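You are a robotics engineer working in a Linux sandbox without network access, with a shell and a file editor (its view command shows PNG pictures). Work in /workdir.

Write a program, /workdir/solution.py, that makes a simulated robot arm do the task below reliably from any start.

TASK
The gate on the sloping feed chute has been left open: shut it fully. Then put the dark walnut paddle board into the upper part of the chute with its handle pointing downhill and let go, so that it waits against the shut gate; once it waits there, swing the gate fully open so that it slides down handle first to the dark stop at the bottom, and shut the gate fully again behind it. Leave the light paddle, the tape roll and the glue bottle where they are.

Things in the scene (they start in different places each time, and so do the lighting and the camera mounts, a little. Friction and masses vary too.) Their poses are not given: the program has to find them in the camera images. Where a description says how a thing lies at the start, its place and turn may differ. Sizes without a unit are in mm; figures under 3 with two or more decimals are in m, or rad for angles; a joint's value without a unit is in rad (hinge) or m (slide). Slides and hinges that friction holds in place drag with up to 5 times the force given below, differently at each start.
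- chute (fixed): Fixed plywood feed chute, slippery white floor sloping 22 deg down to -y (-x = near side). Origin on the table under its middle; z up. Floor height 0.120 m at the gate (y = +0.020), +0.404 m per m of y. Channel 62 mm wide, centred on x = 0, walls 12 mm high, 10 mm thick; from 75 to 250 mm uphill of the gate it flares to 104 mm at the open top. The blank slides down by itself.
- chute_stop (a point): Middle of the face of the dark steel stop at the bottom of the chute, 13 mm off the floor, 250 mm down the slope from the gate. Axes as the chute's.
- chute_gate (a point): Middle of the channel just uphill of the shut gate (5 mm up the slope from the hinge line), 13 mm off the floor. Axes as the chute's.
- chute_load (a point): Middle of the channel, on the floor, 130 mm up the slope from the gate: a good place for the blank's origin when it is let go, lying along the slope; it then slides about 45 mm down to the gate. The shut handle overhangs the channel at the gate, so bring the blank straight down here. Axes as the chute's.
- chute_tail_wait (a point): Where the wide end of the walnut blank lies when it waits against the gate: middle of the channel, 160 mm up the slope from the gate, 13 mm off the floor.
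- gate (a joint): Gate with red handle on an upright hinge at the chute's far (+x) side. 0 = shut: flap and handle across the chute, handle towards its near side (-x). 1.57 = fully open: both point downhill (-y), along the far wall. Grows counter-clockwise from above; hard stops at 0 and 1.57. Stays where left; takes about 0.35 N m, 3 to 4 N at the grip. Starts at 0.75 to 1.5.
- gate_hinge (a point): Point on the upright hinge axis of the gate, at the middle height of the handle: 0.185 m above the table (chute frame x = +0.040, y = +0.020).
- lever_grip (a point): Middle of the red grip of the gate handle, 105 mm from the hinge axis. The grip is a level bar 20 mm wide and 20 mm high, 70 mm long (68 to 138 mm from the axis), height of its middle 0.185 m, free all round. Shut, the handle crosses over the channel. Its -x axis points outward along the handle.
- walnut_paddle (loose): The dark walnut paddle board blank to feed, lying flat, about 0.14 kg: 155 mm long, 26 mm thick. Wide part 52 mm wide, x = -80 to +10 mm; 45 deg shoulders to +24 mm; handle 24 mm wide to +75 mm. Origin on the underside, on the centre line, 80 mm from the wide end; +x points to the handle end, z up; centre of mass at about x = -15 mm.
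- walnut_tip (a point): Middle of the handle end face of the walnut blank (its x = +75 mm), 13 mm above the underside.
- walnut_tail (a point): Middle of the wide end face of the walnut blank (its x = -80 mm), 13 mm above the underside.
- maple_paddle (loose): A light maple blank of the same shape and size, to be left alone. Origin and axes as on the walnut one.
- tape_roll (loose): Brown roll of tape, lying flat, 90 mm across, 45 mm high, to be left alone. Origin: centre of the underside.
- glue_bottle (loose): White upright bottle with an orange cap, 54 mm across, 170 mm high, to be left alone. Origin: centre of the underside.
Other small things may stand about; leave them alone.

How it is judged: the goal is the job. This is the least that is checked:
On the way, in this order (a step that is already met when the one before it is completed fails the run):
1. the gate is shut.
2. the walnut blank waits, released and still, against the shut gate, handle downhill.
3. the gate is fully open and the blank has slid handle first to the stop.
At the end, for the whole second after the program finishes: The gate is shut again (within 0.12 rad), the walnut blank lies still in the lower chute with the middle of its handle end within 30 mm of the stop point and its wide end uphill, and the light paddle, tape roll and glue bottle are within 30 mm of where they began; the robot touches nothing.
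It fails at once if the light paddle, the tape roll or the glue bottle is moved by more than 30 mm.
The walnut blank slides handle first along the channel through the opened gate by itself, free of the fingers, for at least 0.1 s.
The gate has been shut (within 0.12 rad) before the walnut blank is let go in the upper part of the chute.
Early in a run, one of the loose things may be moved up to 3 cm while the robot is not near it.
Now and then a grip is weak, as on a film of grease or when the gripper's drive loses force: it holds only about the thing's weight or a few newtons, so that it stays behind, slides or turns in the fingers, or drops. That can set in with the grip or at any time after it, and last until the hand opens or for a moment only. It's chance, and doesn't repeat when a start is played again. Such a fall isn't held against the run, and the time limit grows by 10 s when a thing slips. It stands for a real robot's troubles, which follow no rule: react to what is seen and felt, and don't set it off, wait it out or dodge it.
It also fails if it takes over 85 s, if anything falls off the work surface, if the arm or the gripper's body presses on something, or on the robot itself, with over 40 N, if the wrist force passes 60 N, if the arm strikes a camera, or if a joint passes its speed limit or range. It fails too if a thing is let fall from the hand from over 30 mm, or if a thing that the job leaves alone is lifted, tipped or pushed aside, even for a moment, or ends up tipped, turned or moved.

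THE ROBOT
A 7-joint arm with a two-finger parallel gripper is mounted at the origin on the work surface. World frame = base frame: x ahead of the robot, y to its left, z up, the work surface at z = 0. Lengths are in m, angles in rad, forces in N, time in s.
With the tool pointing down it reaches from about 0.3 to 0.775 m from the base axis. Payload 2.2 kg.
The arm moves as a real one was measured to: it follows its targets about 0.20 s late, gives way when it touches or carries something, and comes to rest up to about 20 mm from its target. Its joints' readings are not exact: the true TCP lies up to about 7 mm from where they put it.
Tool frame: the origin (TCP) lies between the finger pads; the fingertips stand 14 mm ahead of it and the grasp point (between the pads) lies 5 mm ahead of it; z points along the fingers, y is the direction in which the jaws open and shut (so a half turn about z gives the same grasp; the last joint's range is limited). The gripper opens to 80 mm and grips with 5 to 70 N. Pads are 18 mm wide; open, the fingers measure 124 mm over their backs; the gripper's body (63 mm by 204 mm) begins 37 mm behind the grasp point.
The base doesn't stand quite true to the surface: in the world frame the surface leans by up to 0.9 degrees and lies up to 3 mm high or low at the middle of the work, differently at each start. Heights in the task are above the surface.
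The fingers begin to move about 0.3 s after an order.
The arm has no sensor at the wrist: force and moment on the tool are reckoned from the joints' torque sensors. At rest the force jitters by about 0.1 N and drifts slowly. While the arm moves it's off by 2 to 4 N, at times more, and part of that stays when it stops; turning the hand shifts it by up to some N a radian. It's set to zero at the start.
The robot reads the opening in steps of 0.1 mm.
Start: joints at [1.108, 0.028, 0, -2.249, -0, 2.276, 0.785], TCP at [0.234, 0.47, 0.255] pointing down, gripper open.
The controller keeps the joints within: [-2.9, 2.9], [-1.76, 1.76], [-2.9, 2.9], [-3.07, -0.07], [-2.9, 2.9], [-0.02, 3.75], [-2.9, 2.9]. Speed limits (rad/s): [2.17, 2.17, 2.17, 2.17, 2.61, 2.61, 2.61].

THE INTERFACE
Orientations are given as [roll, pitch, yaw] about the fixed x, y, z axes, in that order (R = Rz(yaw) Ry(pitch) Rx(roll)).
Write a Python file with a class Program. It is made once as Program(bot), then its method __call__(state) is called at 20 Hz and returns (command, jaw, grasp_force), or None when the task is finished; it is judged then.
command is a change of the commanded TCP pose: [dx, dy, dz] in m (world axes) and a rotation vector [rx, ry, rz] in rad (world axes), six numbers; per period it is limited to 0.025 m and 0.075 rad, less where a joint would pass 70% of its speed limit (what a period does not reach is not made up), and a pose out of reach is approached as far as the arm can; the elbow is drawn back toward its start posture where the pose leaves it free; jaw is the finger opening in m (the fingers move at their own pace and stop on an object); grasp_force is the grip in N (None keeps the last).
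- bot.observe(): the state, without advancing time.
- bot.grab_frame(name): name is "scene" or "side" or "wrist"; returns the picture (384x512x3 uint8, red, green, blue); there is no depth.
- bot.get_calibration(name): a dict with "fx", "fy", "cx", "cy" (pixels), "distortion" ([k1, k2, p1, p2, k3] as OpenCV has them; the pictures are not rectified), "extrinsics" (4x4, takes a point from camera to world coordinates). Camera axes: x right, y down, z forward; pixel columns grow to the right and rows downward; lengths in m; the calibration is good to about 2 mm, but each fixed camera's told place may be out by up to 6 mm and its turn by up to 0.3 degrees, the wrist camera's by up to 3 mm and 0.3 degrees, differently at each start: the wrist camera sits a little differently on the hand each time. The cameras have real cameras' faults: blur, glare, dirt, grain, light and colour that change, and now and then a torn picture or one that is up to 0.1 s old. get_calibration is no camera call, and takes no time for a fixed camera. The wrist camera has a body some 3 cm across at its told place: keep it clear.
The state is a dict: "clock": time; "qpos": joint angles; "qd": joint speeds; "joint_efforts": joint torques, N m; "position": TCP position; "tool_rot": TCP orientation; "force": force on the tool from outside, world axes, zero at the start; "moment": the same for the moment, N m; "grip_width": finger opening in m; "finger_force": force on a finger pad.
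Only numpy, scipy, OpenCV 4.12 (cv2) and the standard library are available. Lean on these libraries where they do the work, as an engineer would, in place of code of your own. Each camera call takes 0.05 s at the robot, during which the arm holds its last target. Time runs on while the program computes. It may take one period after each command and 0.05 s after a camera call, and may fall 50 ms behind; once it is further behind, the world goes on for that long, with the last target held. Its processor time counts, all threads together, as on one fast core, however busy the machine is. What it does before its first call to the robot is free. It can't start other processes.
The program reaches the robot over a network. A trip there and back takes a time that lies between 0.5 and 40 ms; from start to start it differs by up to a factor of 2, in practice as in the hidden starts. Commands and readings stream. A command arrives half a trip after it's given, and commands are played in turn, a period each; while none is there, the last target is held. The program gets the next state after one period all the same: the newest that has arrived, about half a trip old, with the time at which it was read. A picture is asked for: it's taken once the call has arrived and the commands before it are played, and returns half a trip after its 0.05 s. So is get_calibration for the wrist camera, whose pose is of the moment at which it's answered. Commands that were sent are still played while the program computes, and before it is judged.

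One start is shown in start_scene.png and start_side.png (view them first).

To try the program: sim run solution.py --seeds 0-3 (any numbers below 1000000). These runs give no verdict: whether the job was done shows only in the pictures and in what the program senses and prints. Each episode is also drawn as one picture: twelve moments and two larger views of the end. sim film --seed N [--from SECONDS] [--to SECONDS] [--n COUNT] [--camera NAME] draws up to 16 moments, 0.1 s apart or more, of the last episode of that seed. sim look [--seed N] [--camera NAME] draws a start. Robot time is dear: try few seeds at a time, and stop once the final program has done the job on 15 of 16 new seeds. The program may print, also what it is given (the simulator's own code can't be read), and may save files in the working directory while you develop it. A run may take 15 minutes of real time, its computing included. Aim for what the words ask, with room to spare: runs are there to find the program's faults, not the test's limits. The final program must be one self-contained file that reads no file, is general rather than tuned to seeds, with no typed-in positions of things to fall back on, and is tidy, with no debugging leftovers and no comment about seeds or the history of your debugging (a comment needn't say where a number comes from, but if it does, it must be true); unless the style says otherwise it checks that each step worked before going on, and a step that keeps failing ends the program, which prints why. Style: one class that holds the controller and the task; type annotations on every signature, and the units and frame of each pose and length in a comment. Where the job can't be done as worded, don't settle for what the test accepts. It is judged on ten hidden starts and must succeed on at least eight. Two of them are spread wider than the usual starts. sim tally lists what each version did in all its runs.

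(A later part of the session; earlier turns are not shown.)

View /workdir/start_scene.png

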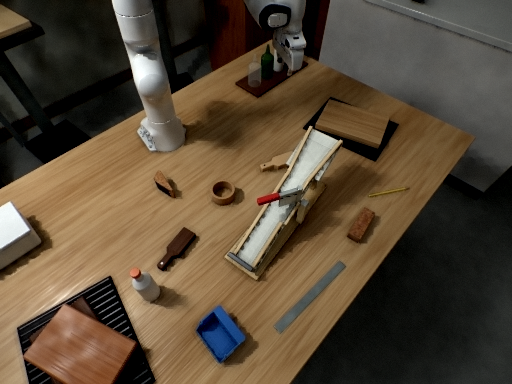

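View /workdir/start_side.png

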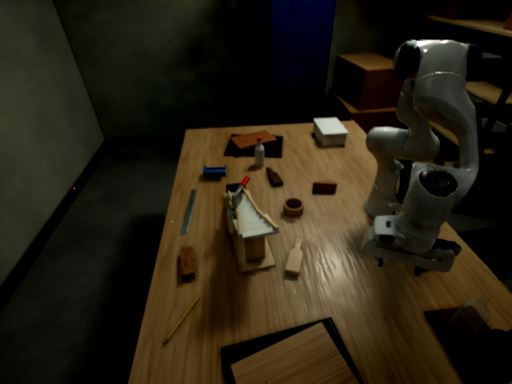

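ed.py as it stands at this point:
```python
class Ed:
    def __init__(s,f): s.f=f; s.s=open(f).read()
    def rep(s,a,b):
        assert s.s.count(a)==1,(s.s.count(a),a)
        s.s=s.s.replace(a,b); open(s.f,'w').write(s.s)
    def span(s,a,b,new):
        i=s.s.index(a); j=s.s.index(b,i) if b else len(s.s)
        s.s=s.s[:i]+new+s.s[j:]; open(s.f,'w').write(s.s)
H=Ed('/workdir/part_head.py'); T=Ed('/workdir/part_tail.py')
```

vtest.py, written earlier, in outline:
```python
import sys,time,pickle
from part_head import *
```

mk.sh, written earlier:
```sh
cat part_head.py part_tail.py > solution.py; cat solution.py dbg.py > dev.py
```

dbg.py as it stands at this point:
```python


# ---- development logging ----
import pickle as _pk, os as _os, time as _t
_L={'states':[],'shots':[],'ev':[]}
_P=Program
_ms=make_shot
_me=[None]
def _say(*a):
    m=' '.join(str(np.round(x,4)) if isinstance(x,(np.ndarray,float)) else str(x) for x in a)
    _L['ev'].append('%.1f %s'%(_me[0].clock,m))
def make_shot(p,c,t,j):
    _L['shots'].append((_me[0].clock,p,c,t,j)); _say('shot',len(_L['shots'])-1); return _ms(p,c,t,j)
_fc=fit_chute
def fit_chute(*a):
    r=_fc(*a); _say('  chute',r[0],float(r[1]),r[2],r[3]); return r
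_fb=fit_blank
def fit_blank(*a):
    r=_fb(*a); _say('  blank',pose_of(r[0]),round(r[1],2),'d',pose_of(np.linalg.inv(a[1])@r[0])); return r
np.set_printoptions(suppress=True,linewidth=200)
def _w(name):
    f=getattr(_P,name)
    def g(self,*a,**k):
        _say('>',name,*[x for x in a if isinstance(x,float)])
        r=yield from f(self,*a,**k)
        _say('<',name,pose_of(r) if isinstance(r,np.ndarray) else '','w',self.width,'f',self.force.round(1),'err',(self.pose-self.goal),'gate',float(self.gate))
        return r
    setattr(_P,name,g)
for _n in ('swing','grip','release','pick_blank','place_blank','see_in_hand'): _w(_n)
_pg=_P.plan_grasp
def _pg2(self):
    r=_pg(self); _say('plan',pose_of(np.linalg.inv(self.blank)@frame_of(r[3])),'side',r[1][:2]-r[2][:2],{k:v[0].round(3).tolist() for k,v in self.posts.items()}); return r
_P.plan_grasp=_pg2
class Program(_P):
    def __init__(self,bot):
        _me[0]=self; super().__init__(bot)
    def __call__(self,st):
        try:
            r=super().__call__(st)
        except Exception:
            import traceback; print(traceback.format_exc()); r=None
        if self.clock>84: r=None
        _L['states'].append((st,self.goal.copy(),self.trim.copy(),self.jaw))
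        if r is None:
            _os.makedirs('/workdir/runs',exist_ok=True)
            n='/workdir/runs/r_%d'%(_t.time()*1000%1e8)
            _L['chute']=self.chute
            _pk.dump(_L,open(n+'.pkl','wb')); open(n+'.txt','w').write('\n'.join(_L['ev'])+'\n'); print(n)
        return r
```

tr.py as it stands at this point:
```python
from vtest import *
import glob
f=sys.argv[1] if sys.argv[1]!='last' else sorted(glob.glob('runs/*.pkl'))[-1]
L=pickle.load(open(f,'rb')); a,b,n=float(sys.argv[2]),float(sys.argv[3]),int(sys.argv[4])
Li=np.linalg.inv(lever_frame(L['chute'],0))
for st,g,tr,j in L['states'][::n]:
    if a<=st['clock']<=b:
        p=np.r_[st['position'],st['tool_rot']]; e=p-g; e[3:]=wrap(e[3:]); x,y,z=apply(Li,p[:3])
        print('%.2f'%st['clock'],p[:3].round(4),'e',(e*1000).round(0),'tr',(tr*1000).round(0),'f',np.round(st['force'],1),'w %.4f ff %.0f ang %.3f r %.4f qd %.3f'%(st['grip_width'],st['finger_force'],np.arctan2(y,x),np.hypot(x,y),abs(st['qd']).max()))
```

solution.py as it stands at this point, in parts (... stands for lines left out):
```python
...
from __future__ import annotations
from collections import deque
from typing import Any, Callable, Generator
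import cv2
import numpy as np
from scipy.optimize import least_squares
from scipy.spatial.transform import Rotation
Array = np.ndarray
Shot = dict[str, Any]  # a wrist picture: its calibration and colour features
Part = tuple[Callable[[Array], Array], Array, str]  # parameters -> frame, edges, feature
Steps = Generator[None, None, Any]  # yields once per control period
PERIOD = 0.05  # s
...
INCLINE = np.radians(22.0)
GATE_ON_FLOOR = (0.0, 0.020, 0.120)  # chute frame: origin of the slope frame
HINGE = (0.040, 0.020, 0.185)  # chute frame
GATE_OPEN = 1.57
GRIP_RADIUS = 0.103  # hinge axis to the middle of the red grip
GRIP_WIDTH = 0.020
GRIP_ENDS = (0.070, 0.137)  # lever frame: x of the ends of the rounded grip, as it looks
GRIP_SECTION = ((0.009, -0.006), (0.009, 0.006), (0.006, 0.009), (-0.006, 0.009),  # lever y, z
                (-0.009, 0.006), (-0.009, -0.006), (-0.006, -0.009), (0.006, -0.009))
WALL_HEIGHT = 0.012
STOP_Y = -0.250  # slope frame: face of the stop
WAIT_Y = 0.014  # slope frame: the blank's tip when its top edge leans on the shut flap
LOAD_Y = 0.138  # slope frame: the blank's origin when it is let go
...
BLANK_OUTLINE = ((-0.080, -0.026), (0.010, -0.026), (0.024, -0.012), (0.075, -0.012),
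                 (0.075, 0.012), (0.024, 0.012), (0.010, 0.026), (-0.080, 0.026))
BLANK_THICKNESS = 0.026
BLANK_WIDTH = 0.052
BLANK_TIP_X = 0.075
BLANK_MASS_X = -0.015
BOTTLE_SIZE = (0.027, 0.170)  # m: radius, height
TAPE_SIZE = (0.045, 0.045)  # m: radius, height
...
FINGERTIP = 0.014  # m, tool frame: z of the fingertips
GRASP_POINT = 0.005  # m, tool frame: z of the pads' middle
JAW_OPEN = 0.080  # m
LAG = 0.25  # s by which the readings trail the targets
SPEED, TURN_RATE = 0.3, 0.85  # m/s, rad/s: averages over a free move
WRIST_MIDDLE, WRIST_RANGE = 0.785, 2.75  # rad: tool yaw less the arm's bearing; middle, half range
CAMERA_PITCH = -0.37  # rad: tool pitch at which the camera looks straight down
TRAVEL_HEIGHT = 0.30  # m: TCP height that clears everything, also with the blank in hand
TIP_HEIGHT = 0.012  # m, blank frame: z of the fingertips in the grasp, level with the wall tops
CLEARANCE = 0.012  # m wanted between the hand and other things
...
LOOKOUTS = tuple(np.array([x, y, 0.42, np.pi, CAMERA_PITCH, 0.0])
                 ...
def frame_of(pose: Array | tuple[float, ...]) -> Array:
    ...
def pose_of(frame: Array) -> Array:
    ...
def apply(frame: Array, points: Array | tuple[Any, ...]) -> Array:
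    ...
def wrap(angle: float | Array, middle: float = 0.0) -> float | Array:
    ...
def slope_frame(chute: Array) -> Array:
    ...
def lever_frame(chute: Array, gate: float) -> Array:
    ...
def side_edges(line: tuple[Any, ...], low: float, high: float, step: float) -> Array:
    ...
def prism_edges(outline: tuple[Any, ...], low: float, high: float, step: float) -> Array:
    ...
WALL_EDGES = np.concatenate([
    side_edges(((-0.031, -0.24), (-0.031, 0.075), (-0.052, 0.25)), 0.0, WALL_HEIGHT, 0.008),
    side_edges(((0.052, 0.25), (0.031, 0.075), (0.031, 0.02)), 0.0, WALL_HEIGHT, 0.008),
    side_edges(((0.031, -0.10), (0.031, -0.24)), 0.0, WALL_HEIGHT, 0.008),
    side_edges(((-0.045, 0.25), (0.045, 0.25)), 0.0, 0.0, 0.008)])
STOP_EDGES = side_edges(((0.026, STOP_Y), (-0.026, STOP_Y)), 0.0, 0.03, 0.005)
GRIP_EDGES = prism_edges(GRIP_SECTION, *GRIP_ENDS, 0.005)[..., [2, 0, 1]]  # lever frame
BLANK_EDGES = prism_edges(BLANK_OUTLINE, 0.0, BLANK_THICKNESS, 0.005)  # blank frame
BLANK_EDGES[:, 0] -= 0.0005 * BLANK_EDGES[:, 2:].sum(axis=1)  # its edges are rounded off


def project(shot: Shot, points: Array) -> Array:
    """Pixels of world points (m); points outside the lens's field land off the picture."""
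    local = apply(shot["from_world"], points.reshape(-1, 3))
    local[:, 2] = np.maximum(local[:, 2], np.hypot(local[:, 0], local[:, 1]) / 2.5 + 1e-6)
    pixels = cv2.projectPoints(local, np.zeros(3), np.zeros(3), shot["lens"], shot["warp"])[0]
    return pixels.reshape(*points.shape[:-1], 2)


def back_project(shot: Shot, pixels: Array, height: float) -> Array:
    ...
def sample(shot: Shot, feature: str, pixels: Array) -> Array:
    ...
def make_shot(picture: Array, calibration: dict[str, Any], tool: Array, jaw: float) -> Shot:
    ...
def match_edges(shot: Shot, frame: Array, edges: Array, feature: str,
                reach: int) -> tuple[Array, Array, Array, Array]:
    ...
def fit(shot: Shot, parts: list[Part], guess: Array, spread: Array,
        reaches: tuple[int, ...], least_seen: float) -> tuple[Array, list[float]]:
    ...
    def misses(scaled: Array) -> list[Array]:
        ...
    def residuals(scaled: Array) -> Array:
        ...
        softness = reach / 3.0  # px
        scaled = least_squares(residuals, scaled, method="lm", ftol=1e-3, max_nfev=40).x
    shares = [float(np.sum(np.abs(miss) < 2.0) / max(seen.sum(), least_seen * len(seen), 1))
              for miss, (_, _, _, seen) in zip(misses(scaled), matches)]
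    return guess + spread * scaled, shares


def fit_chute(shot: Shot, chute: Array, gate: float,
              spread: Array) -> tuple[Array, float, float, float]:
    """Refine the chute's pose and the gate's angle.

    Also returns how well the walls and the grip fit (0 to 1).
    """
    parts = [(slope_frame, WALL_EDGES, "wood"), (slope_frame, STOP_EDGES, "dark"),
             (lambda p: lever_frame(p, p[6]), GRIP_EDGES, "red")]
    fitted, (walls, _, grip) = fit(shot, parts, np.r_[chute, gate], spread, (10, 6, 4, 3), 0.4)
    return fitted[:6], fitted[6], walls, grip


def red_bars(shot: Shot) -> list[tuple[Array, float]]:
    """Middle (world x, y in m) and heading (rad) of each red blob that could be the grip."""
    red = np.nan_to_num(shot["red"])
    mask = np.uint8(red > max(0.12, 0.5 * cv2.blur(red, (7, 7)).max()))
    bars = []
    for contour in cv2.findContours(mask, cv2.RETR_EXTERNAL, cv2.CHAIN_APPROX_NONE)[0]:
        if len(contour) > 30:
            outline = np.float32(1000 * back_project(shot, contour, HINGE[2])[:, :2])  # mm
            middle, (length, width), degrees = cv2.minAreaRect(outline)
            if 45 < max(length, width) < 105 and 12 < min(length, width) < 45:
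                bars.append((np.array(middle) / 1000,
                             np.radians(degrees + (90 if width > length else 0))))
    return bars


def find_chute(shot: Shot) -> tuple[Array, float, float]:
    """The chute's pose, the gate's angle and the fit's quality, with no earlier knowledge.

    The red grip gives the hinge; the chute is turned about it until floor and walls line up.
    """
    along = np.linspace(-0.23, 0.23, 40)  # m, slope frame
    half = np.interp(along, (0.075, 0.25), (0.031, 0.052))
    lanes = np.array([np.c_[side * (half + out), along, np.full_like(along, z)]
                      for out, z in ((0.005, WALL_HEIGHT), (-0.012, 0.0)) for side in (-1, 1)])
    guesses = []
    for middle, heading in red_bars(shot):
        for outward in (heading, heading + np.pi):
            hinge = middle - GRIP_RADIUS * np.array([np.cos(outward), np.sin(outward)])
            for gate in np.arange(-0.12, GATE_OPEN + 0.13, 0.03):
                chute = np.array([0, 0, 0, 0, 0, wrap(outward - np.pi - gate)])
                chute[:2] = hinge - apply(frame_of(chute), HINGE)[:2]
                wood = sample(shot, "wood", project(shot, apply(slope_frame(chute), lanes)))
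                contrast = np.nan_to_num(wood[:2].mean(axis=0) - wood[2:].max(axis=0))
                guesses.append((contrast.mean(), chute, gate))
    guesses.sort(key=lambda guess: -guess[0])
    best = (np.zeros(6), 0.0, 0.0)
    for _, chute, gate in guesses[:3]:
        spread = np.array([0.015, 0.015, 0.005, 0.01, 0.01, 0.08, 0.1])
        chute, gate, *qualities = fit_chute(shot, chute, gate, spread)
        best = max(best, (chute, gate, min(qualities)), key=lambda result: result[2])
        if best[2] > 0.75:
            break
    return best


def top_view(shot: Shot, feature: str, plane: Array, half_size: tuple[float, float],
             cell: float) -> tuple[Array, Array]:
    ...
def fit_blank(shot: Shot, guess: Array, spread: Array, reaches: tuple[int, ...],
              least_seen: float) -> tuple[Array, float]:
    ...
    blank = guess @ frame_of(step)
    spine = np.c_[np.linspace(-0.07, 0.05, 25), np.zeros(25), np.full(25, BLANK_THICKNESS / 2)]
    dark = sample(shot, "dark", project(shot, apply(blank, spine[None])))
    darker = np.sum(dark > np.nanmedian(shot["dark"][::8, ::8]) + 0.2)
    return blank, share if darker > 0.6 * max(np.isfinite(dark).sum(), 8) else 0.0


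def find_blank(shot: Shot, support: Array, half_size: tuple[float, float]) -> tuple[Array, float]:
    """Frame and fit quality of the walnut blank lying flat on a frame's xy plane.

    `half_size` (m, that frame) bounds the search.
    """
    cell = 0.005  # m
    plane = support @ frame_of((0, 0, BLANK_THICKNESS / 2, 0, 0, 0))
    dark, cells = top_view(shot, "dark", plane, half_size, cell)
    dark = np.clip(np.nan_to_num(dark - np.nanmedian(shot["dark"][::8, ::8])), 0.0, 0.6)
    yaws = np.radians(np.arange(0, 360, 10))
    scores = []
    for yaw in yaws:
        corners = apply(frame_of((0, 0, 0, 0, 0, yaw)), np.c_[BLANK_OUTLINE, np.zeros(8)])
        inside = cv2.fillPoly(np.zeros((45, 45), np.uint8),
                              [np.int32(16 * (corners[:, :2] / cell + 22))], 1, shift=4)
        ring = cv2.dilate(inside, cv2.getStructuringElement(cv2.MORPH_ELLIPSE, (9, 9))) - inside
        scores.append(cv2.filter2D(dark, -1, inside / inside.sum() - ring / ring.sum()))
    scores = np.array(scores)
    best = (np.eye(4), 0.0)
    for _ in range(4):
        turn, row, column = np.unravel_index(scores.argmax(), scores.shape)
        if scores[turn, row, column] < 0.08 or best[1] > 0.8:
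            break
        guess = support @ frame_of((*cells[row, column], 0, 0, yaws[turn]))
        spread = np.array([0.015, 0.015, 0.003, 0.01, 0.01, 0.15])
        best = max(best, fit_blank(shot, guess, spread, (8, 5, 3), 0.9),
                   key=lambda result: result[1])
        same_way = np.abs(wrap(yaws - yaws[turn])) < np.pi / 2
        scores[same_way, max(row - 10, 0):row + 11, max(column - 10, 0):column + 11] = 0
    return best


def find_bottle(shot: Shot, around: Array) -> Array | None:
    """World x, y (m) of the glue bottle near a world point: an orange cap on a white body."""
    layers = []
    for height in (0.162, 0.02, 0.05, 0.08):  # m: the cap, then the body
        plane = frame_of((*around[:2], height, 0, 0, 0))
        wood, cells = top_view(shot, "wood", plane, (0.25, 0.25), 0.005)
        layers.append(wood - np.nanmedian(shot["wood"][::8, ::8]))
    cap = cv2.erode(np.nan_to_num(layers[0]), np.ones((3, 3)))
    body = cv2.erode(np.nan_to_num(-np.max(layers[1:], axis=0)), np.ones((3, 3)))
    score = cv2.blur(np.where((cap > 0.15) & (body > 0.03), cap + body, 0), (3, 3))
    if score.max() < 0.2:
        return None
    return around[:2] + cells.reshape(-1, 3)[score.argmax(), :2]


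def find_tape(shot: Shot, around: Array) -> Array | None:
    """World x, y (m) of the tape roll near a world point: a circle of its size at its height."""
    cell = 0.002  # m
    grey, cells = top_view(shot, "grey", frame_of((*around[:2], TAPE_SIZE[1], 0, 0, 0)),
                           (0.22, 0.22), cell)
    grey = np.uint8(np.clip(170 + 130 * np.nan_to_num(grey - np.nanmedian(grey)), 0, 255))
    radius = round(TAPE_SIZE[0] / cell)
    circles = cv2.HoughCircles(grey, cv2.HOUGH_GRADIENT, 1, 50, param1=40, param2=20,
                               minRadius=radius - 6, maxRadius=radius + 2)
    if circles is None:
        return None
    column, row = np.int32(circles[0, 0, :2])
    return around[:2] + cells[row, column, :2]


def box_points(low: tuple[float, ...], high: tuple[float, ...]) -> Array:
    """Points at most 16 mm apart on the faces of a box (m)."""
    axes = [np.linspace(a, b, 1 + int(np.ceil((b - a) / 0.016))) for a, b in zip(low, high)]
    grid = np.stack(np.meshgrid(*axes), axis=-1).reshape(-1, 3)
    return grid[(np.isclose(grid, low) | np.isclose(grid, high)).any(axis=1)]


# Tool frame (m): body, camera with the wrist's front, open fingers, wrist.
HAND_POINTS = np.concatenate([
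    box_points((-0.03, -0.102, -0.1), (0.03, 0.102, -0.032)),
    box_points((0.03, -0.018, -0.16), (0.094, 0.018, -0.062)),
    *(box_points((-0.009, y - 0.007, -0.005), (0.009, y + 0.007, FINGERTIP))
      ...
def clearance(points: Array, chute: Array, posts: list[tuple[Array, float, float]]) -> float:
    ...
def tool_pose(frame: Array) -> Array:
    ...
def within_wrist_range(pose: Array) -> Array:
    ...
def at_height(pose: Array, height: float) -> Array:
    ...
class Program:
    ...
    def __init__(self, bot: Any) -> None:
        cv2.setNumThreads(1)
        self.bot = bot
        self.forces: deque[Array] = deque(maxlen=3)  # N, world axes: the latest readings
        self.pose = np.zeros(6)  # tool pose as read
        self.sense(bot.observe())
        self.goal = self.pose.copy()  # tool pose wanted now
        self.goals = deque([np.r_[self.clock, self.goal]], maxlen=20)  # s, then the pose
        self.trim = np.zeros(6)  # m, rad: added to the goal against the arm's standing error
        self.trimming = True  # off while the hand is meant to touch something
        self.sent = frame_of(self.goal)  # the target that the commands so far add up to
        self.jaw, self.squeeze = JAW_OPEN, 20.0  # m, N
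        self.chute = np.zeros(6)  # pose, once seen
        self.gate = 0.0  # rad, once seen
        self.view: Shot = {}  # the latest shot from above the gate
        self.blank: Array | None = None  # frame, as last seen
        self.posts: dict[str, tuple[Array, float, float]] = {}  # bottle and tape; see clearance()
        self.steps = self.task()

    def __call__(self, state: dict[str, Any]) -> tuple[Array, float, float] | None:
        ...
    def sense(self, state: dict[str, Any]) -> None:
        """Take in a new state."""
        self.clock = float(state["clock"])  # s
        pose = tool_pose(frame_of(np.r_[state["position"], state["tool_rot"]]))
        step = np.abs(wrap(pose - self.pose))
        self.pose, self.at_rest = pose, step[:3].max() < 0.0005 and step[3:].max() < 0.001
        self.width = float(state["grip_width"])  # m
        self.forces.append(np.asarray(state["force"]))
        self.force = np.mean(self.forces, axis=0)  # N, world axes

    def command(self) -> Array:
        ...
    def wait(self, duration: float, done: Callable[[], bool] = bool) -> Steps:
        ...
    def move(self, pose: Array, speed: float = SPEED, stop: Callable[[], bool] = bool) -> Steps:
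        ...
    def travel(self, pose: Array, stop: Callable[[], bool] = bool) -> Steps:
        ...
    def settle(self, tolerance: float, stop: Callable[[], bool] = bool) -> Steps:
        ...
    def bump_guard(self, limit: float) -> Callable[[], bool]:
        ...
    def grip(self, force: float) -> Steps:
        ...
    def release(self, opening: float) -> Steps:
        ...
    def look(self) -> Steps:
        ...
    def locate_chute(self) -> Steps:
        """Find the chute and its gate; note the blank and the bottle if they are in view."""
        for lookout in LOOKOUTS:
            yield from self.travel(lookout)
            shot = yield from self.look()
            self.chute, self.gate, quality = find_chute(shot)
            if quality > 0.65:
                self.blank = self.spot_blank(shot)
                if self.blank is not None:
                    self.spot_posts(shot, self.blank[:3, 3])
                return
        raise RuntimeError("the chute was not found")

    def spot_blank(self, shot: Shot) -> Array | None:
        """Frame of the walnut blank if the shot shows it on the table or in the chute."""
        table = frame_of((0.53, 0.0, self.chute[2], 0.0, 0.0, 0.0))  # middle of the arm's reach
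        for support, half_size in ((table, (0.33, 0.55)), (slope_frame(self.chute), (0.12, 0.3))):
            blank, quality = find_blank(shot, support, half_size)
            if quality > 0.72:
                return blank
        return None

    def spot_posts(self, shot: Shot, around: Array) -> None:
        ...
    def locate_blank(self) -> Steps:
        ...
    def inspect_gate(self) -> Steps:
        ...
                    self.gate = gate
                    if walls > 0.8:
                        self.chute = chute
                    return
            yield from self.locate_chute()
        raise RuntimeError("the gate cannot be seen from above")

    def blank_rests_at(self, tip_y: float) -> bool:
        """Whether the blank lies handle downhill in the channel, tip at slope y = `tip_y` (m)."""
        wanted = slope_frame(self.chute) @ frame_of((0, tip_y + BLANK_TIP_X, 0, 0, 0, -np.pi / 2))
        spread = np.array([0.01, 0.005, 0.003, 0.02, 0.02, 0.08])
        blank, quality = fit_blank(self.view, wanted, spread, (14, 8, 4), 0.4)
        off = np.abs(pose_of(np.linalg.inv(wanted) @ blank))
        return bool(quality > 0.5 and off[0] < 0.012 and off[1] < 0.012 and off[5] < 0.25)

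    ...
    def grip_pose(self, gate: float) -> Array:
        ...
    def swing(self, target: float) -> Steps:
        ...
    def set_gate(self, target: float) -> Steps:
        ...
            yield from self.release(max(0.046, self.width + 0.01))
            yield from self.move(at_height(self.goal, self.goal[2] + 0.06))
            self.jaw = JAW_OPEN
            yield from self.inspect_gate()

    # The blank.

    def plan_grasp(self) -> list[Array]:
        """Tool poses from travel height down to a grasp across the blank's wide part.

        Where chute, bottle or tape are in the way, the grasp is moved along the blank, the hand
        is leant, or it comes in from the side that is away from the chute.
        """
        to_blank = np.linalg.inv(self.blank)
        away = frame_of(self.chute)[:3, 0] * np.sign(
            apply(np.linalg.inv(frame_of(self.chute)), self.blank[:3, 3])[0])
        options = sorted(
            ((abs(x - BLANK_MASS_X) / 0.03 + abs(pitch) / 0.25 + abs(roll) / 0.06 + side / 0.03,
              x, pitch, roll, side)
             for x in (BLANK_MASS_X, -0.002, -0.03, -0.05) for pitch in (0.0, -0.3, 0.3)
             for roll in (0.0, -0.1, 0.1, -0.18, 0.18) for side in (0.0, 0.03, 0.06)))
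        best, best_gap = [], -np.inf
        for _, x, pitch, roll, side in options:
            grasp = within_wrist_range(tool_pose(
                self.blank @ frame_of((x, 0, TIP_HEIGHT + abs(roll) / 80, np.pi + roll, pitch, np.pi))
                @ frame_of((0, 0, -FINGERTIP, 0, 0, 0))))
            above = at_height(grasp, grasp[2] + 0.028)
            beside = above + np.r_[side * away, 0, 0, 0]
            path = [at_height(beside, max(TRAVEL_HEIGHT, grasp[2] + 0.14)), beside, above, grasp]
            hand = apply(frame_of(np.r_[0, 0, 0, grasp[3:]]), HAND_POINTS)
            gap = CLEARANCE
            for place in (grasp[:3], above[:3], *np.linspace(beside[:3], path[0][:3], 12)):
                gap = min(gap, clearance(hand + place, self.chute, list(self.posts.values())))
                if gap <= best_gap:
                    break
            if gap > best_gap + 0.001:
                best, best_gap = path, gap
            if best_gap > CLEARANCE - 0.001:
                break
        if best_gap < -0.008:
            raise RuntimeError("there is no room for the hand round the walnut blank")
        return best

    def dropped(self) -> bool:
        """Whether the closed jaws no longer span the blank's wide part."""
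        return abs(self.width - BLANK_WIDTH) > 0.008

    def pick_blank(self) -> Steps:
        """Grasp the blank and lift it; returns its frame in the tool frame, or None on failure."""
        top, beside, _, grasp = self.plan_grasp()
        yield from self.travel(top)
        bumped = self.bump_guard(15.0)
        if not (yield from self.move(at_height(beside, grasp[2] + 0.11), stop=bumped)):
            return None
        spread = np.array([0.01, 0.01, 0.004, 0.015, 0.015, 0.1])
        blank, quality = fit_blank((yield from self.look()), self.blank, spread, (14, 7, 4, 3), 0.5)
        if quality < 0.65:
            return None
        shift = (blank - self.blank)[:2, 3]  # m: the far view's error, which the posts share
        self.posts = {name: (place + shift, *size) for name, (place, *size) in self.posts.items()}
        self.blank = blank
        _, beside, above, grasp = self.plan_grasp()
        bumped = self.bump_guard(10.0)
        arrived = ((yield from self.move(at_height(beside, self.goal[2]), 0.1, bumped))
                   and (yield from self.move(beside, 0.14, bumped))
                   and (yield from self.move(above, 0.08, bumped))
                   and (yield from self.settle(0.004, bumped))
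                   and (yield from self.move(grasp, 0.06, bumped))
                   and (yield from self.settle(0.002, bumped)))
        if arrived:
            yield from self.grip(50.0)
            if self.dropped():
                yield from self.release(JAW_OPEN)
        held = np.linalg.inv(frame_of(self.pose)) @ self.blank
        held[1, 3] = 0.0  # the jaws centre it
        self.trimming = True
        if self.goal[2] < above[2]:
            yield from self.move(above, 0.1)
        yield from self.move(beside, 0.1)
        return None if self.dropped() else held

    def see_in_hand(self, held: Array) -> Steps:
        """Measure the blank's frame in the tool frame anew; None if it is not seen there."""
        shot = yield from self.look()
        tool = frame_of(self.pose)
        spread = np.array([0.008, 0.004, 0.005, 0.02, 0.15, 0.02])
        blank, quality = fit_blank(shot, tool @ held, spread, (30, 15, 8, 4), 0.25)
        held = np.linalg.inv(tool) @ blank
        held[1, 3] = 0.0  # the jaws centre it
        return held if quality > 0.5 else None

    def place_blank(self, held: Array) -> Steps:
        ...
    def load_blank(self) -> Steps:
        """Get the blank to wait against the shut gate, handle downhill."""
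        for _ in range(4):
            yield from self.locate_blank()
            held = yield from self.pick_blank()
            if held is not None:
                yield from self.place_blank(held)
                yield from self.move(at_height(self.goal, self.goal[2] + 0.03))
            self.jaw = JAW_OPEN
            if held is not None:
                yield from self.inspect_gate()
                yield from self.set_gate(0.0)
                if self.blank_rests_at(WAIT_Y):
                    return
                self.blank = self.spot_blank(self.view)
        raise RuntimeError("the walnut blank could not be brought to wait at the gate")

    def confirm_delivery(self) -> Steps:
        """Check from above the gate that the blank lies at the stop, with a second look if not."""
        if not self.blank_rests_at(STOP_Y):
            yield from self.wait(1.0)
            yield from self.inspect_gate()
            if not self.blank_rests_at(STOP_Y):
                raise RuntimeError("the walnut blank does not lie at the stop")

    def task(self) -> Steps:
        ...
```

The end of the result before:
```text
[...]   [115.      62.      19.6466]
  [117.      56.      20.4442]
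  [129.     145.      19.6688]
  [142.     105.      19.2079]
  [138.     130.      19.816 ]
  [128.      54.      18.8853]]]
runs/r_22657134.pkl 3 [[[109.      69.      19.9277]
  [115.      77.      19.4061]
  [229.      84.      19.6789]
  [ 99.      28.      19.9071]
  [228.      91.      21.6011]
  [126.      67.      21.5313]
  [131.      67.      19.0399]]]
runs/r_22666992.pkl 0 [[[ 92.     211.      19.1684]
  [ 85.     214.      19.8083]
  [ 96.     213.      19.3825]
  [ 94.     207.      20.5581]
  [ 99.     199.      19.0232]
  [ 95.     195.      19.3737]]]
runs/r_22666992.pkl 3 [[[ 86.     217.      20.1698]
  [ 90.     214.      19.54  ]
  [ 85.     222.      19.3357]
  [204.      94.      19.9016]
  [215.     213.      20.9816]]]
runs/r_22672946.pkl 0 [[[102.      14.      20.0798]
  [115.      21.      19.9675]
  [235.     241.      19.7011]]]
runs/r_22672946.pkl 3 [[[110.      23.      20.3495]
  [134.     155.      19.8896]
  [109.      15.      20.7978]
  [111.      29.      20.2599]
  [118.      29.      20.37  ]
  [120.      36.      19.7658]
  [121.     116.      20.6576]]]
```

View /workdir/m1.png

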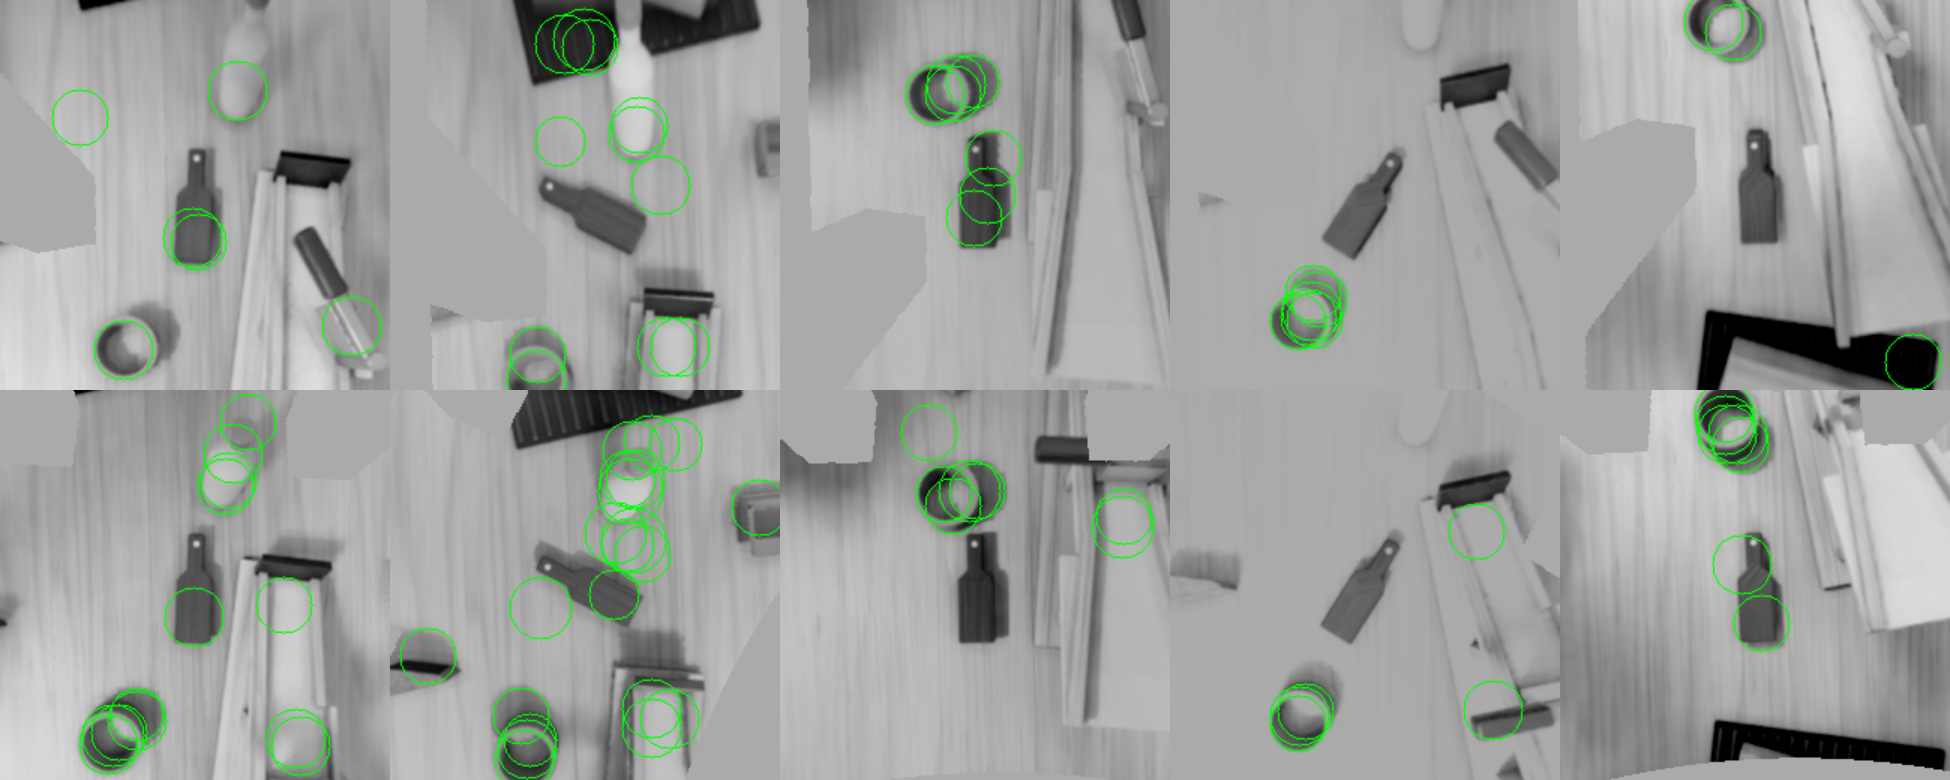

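```bash
cd /workdir; python3 - <<'E'
from ed import *
H.span("def fit_chute(","def red_bars",'''def fit_chute(shot: Shot, chute: Array, gate: float,
              spread: Array) -> tuple[Array, float, float]:
    """Refine the empty chute's pose and the gate's angle; also returns the quality (0 to 1)."""
    parts = [(slope_frame, WALL_EDGES, "wood"), (slope_frame, STOP_EDGES, "dark"),
             (lambda p: lever_frame(p, p[6]), GRIP_EDGES, "red")]
    fitted, shares = fit(shot, parts, np.r_[chute, gate], spread, (10, 6, 4, 3), 0.4)
    return fitted[:6], fitted[6], float(np.prod(shares) ** (1 / 3))


def fit_gate(shot: Shot, chute: Array) -> tuple[float, float]:
    """The gate's angle (rad) on a chute of known pose, and the fit's quality (0 to 1)."""
    angles = np.arange(-0.1, GATE_OPEN + 0.11, 0.02)
    spine = np.linspace((GRIP_ENDS[0], 0, 0), (GRIP_ENDS[1], 0, 0), 10)
    spines = np.array([apply(lever_frame(chute, angle), spine) for angle in angles])
    red = np.nan_to_num(sample(shot, "red", project(shot, spines))).mean(axis=1)
    guess = np.r_[chute, angles[red >= red.max() - 0.05].mean()]
    spread = np.array([0.003, 0.003, 0.003, 1e-4, 1e-4, 1e-4, 0.1])
    fitted, (share,) = fit(shot, [(lambda p: lever_frame(p, p[6]), GRIP_EDGES, "red")],
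                           guess, spread, (12, 6, 4, 3), 0.6)
    return fitted[6], share


''')
H.rep('''        chute, gate, *qualities = fit_chute(shot, chute, gate, spread)
        best = max(best, (chute, gate, min(qualities)), key=lambda result: result[2])
        if best[2] > 0.75:''','''        best = max(best, fit_chute(shot, chute, gate, spread), key=lambda result: result[2])
        if best[2] > 0.85:''')
H.rep('''# its edges are rounded off
''','''# its edges are rounded off
# The ways the blank can lie: its frame in a frame on the support, and its footprint there (m).
FLAT = (np.eye(4), BLANK_OUTLINE)
ON_EDGE = (frame_of((0.0, BLANK_THICKNESS / 2, BLANK_WIDTH / 2, np.pi / 2, 0.0, 0.0)),
           ((-0.080, -0.014), (0.075, -0.014), (0.075, 0.014), (-0.080, 0.014)))
''')
H.span("def find_blank(","    dark, cells = top_view",'''def find_blank(shot: Shot, support: Array, half_size: tuple[float, float],
               lie: tuple[Array, tuple[Any, ...]]) -> tuple[Array, float]:
    """Frame and fit quality of the walnut blank lying FLAT or ON_EDGE on a frame's xy plane.

    `half_size` (m, that frame) bounds the search.
    """
    cell = 0.005  # m
    rest, footprint = lie
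    plane = support @ frame_of((0, 0, rest[2, 3] + BLANK_THICKNESS / 2, 0, 0, 0))
''')
H.rep("corners = apply(frame_of((0, 0, 0, 0, 0, yaw)), np.c_[BLANK_OUTLINE, np.zeros(8)])","corners = apply(frame_of((0, 0, 0, 0, 0, yaw)), np.pad(footprint, ((0, 0), (0, 1))))")
H.rep('''0, 0, yaws[turn]))
        spread = np.array([0.015, 0.015, 0.003, 0.01, 0.01, 0.15])
''','''0, 0, yaws[turn])) @ rest
        spread = np.r_[np.abs((0.015, 0.015, 0.003) @ rest[:3, :3]),
                       np.abs((0.01, 0.01, 0.15) @ rest[:3, :3])]
''')
H.span("def find_bottle(",None,'''def find_bottle(shot: Shot, around: Array) -> Array | None:
    """World x, y (m) of the glue bottle near a world point: an orange cap on a white body."""
    def layer(feature: str, height: float) -> Array:
        """How far a feature exceeds the table's, on a level plane `height` m up."""
        view = top_view(shot, feature, frame_of((*around[:2], height, 0, 0, 0)), half_size, cell)[0]
        return np.nan_to_num(view - np.nanmedian(shot[feature][::8, ::8]))

    half_size, cell, cap_height = (0.25, 0.25), 0.005, 0.162  # m
    cap = cv2.erode(layer("wood", cap_height), np.ones((3, 3)))
    red = cv2.dilate(layer("red", cap_height), np.ones((5, 5)))
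    body = cv2.erode(-np.max([layer("wood", z) for z in (0.02, 0.05, 0.08)], axis=0),
                     np.ones((3, 3)))
    score = cv2.blur(np.where((cap > 0.15) & (body > 0.03) & (red < 0.35), cap + body, 0), (3, 3))
    if score.max() < 0.2:
        return None
    row, column = np.unravel_index(score.argmax(), score.shape)
    return around[:2] - half_size + cell * np.array([column, row])


def find_tape(shot: Shot, around: Array) -> Array | None:
    """World x, y (m) of the tape roll near a world point: the best circle of about its size."""
    cell = 0.002  # m
    grey, cells = top_view(shot, "grey", frame_of((*around[:2], TAPE_SIZE[1], 0, 0, 0)),
                           (0.3, 0.3), cell)
    grey = np.uint8(np.clip(170 + 130 * np.nan_to_num(grey - np.nanmedian(grey)), 0, 255))
    radius = round(TAPE_SIZE[0] / cell)
    circles = cv2.HoughCircles(grey, cv2.HOUGH_GRADIENT_ALT, 1, 2, param1=100, param2=0.8,
                               minRadius=radius - 7, maxRadius=radius + 3)
    if circles is None:
        return None
    column, row = np.int32(circles[0, 0, :2])
    return around[:2] + cells[row, column, :2]
''')
T.rep('''            if quality > 0.65:
                self.blank = self.spot_blank(shot)
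                if self.blank is not None:
                    self.spot_posts(shot, self.blank[:3, 3])
                return
''','''            if quality > 0.7:
                self.spot_blank(shot, 0.7)
                return
''')
T.span("    def spot_blank(","    def blank_rests_at",'''    def spot_blank(self, shot: Shot, least_quality: float) -> bool:
        """Note where a shot shows the walnut blank, and the bottle and tape roll near it."""
        table = frame_of((0.53, 0.0, self.chute[2], 0.0, 0.0, 0.0))  # middle of the arm's reach
        supports = ((table, (0.33, 0.55)), (slope_frame(self.chute), (0.12, 0.3)))
        blank, quality = None, least_quality
        for lie in (FLAT, ON_EDGE):
            for support, half_size in supports:
                if quality < 0.88:
                    blank, quality = max((blank, quality), find_blank(shot, support, half_size, lie),
                                         key=lambda result: result[1])
        self.blank = blank
        if blank is None:
            return False
        middle = apply(blank, (BLANK_MASS_X, 0.0, 0.0))
        for name, find, size in (("bottle", find_bottle, BOTTLE_SIZE),
                                 ("tape", find_tape, TAPE_SIZE)):
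            place = find(shot, middle)
            if place is not None and np.linalg.norm(place - middle[:2]) > size[0] + 0.02:
                self.posts[name] = (place, *size)
        return True

    def locate_blank(self) -> Steps:
        """Find the walnut blank afresh, with a last look from straight above it."""
        for lookout in (None, *LOOKOUTS):
            if lookout is not None:
                yield from self.travel(lookout)
                self.spot_blank((yield from self.look()), 0.7)
            if self.blank is not None:
                middle = self.blank[:3, 3]
                yaw = within_wrist_range(np.r_[middle, 0, 0, pose_of(self.blank)[5] + np.pi])[5]
                back = 0.06 * np.array([np.cos(yaw), np.sin(yaw)])  # m: puts it in mid-view
                yield from self.travel(within_wrist_range(
                    np.r_[middle[:2] - back, 0.37, np.pi, CAMERA_PITCH * 0.6, yaw]))
                if self.spot_blank((yield from self.look()), 0.7):
                    return
        raise RuntimeError("the walnut blank was not found")

    def inspect_gate(self) -> Steps:
        """Measure the gate's angle from above its grip; refine the chute's pose while empty."""
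        for _ in range(3):
            yield from self.travel(at_height(self.grip_pose(self.gate), TRAVEL_HEIGHT))
            self.view = yield from self.look()
            if self.chute_empty:
                spread = np.array([0.006, 0.006, 0.004, 0.004, 0.004, 0.006, 0.1])
                chute, _, quality = fit_chute(self.view, self.chute, self.gate, spread)
                if quality > 0.7:
                    self.chute = chute
            gate, quality = fit_gate(self.view, self.chute)
            if quality > 0.55:
                self.gate = gate
                return
        raise RuntimeError("the gate's grip cannot be seen from above")

''')
T.rep('''        self.gate = 0.0  # rad, once seen
''','''        self.gate = 0.0  # rad, once seen
        self.chute_empty = True  # False once the blank may hide its edges
''')
T.rep("quality > 0.5 and off[0] < 0.012","quality > 0.35 and off[0] < 0.015")
T.span("    def plan_grasp(","    def dropped(",'''    def room(self, poses: list[Array] | Array) -> float:
        """Least distance (m) from the hand, at tool poses of one orientation, to other things."""
        hand = apply(frame_of(np.r_[0, 0, 0, poses[0][3:]]), HAND_POINTS)
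        points = np.concatenate([hand + pose[:3] for pose in poses])
        return clearance(points, self.chute, list(self.posts.values()))

    def plan_grasp(self) -> list[Array]:
        """Tool poses from travel height down to a grasp across the flat blank's wide part.

        Where chute, bottle or tape are in the way, the grasp is moved along the blank, the hand
        is leant, or it comes in from the side that is away from the chute.
        """
        across, _, height = apply(np.linalg.inv(frame_of(self.chute)), self.blank[:3, 3])
        away = frame_of(self.chute)[:3, 0] * np.sign(across)
        tips = TIP_HEIGHT + (0.004 if height > 0.02 else 0.0)  # m: in the chute, over its walls
        options = sorted(  # cost, as the clearance (m) that an option must gain, then the option
            (abs(x - BLANK_MASS_X) / 15 + abs(pitch) / 200 + abs(roll) / 50 + side / 50,
             x, pitch, roll, side)
            for x in (BLANK_MASS_X, -0.002, -0.03, -0.05) for pitch in (0.0, -0.3, 0.3)
            for roll in (0.0, -0.1, 0.1, -0.18, 0.18) for side in (0.0, 0.03, 0.06))
        best, best_score = [], -np.inf
        for cost, x, pitch, roll, side in options:
            grasp = within_wrist_range(tool_pose(
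                self.blank @ frame_of((x, 0, tips + abs(roll) / 80, np.pi + roll, pitch, np.pi))
                @ frame_of((0, 0, -FINGERTIP, 0, 0, 0))))
            above = at_height(grasp, grasp[2] + 0.028)
            beside = above + np.r_[side * away, 0, 0, 0]
            top = at_height(beside, max(TRAVEL_HEIGHT, grasp[2] + 0.14))
            score = CLEARANCE - cost
            if score <= best_score:
                break
            for poses in ([grasp, above], np.linspace(beside, top, 12)):
                if score > best_score:
                    score = min(score, self.room(poses) - cost)
            if score > best_score:
                best, best_score = [top, beside, above, grasp], score
        if best_score < -0.012:
            raise RuntimeError("there is no room for the hand round the walnut blank")
        return best

    def topple_blank(self) -> Steps:
        """Lay the blank flat from its edge: straddle it and nudge its top to the freer side."""
        middle = apply(self.blank, (0.0, 0.0, BLANK_THICKNESS / 2))
        yaw = wrap(2 * pose_of(self.blank)[5], 2 * WRIST_MIDDLE) / 2
        start = np.r_[middle[:2], middle[2] + 0.014 + FINGERTIP, np.pi, 0.0, yaw]
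        end = max((start + np.r_[side * 0.06 * self.blank[:2, 2], 0, 0, 0, 0] for side in (-1, 1)),
                  key=lambda pose: self.room([at_height(pose, pose[2] - 0.025)]))
        yield from self.travel(at_height(start, TRAVEL_HEIGHT))
        bumped = self.bump_guard(10.0)
        if ((yield from self.move(start, 0.18, bumped))
                and (yield from self.settle(0.004, bumped))):
            yield from self.move(end, 0.08, bumped)
            yield from self.wait(LAG)

''')
T.span("        if arrived:\n            yield from self.grip(50.0)","    def see_in_hand",'''        if not arrived:
            yield from self.move(at_height(self.goal, self.goal[2] + 0.02))
            yield from self.move(at_height(beside, self.goal[2]))
            return None
        yield from self.grip(50.0)
        if self.dropped() or self.pad_force < 0.5 * self.squeeze:
            yield from self.release(JAW_OPEN)
        held = np.linalg.inv(frame_of(self.pose)) @ self.blank
        held[1, 3] = 0.0  # the jaws centre it
        self.trimming = True
        yield from self.move(above, 0.1)
        yield from self.move(beside, 0.1)
        return None if self.dropped() else held

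''')
T.rep('''        self.forces.append(''','''        self.pad_force = float(state["finger_force"])  # N
        self.forces.append(''')
T.span("        for _ in range(4):\n            yield from self.locate_blank()","    def confirm_delivery",'''        for _ in range(5):
            yield from self.locate_blank()
            if abs(self.blank[2, 2]) < 0.5:
                yield from self.topple_blank()
                continue
            held = yield from self.pick_blank()
            if held is not None:
                self.chute_empty = False
                yield from self.place_blank(held)
                yield from self.move(at_height(self.goal, self.goal[2] + 0.03))
            self.jaw = JAW_OPEN
            if held is not None:
                yield from self.inspect_gate()
                yield from self.set_gate(0.0)
                if self.blank_rests_at(WAIT_Y):
                    return
                self.spot_blank(self.view, 0.7)
        raise RuntimeError("the walnut blank could not be brought to wait at the gate")

''')
E
sed -i "s/r\[0\],float(r\[1\]),r\[2\],r\[3\])/r[0],float(r[1]),r[2])/" dbg.py
python3 - <<'E'
s=open('/workdir/dbg.py').read()
s=s.replace("_fb=fit_blank","_fg=fit_gate\ndef fit_gate(*a):\n    r=_fg(*a); _say('  gate',float(r[0]),r[1]); return r\n_fb=fit_blank").replace("'see_in_hand')","'see_in_hand','topple_blank')")
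open('/workdir/dbg.py','w').write(s)
E
cat > force.py <<'E'
# forced drops
import random as _r
_pb=Program.place_blank
def _pb2(self,held):
    self._n=getattr(self,'_n',0)+1
    if self._n<=_NDROP: self._drop=self.clock+_r.Random(_t.time()).uniform(0.0,3.0)
    yield from _pb(self,held)
    self._drop=None
Program.place_blank=_pb2
_c=Program.__call__
def _c2(self,st):
    r=_c(self,st)
    d=getattr(self,'_drop',None)
    if r is not None and d is not None and d<self.clock<d+0.2:
        _say('FORCED DROP at',self.pose); return r[0],0.07,r[2]
    return r
Program.__call__=_c2
_sg=Program.set_gate
def _sg2(self,t):
    if t>1: raise RuntimeError('test over: loaded')
    yield from _sg(self,t)
Program.set_gate=_sg2
_NDROP=3
E
echo 'cat dev.py force.py > drop.py' >> mk.sh; sh mk.sh
sed -i 's/(.33,.55))/(.33,.55),FLAT)/' vtest.py
python3 - <<'E'
from vtest import *
import glob
for f in sorted(glob.glob('runs/*.pkl')+glob.glob('old/*.pkl')):
    L=pickle.load(open(f,'rb'))
    print(f,[tuple(np.round(fit_gate(make_shot(*s[1:]),L['chute']),2).tolist()) for s in L['shots']])
    for k in (0,3):
        shot=make_shot(*L['shots'][k][1:]); b,q=find_blank(shot,frame_of((.52,0,0,0,0,0)),(.33,.4),FLAT); b2,q2=find_blank(shot,frame_of((.52,0,0,0,0,0)),(.33,.4),ON_EDGE)
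        print('  ',find_chute(shot)[2],q,q2,find_bottle(shot,b[:3,3]),find_tape(shot,b[:3,3]))
E
```

```text
old/r_22446926.pkl [(0.96, 1.0), (0.95, 0.92), (-0.01, 0.92), (0.75, 0.0), (0.79, 0.0), (0.79, 0.0), (-0.01, 0.92), (-0.01, 0.89), (1.58, 0.94), (1.58, 0.94), (1.58, 0.92), (-0.01, 0.92)]
   0.9856713773891939 0.9885057471264368 0.5517241379310345 [ 0.5819 -0.3653] [ 0.4239 -0.0063]
   0.0 0.9759036144578314 0.5747126436781609 [ 0.5806 -0.3744] [ 0.4246 -0.0224]
runs/r_22653611.pkl [(0.9, 1.0), (0.9, 0.89), (0.0, 0.89), (0.2, 0.96), (0.79, 0.0), (0.79, 0.0), (0.0, 0.89), (1.58, 0.89), (0.0, 0.89)]
   0.9885704275464958 0.978021978021978 0.8055555555555556 [ 0.4992 -0.4199] [ 0.3692 -0.0609]
   0.0 1.0 0.4861111111111111 [ 0.501  -0.4271] [ 0.373  -0.0891]
runs/r_22657134.pkl [(1.22, 1.0), (1.24, 0.89), (-0.01, 0.89), (0.0, 1.0), (0.79, 0.0), (0.79, 0.0), (-0.01, 0.89), (1.58, 0.89), (-0.01, 0.89)]
   0.9739010413620999 1.0 0.7586206896551724 None [0.4157 0.0022]
   0.0 1.0 0.5108556832694764 None [ 0.4025 -0.0005]
runs/r_22666992.pkl [(1.05, 1.0), (1.07, 0.78), (0.01, 0.83), (0.1, 0.72), (0.79, 0.0), (0.79, 0.0), (0.01, 0.72), (1.57, 0.83), (1.54, 0.92), (1.56, 0.83), (0.01, 0.78), (0.01, 1.0), (0.01, 0.83), (0.01, 1.0)]
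   0.8949544454636913 0.967032967032967 0.7471264367816092 [ 0.5302 -0.4032] [0.3792 0.0088]
   0.8878282226177348 0.9759036144578314 0.5862068965517241 [ 0.6735 -0.1135] [ 0.3725 -0.0115]
runs/r_22672946.pkl [(1.23, 1.0), (1.22, 0.89), (-0.02, 0.89), (-0.03, 1.0), (0.79, 0.0), (-0.02, 1.0), (0.79, 0.0), (0.79, 0.0), (-0.01, 0.89), (1.57, 0.89), (-0.01, 0.89)]
   0.9885704275464958 0.9120879120879121 0.8390804597701149 None [0.4179 0.0235]
   0.0 0.9518072289156626 0.6551724137931034 None [0.416  0.0256]
```

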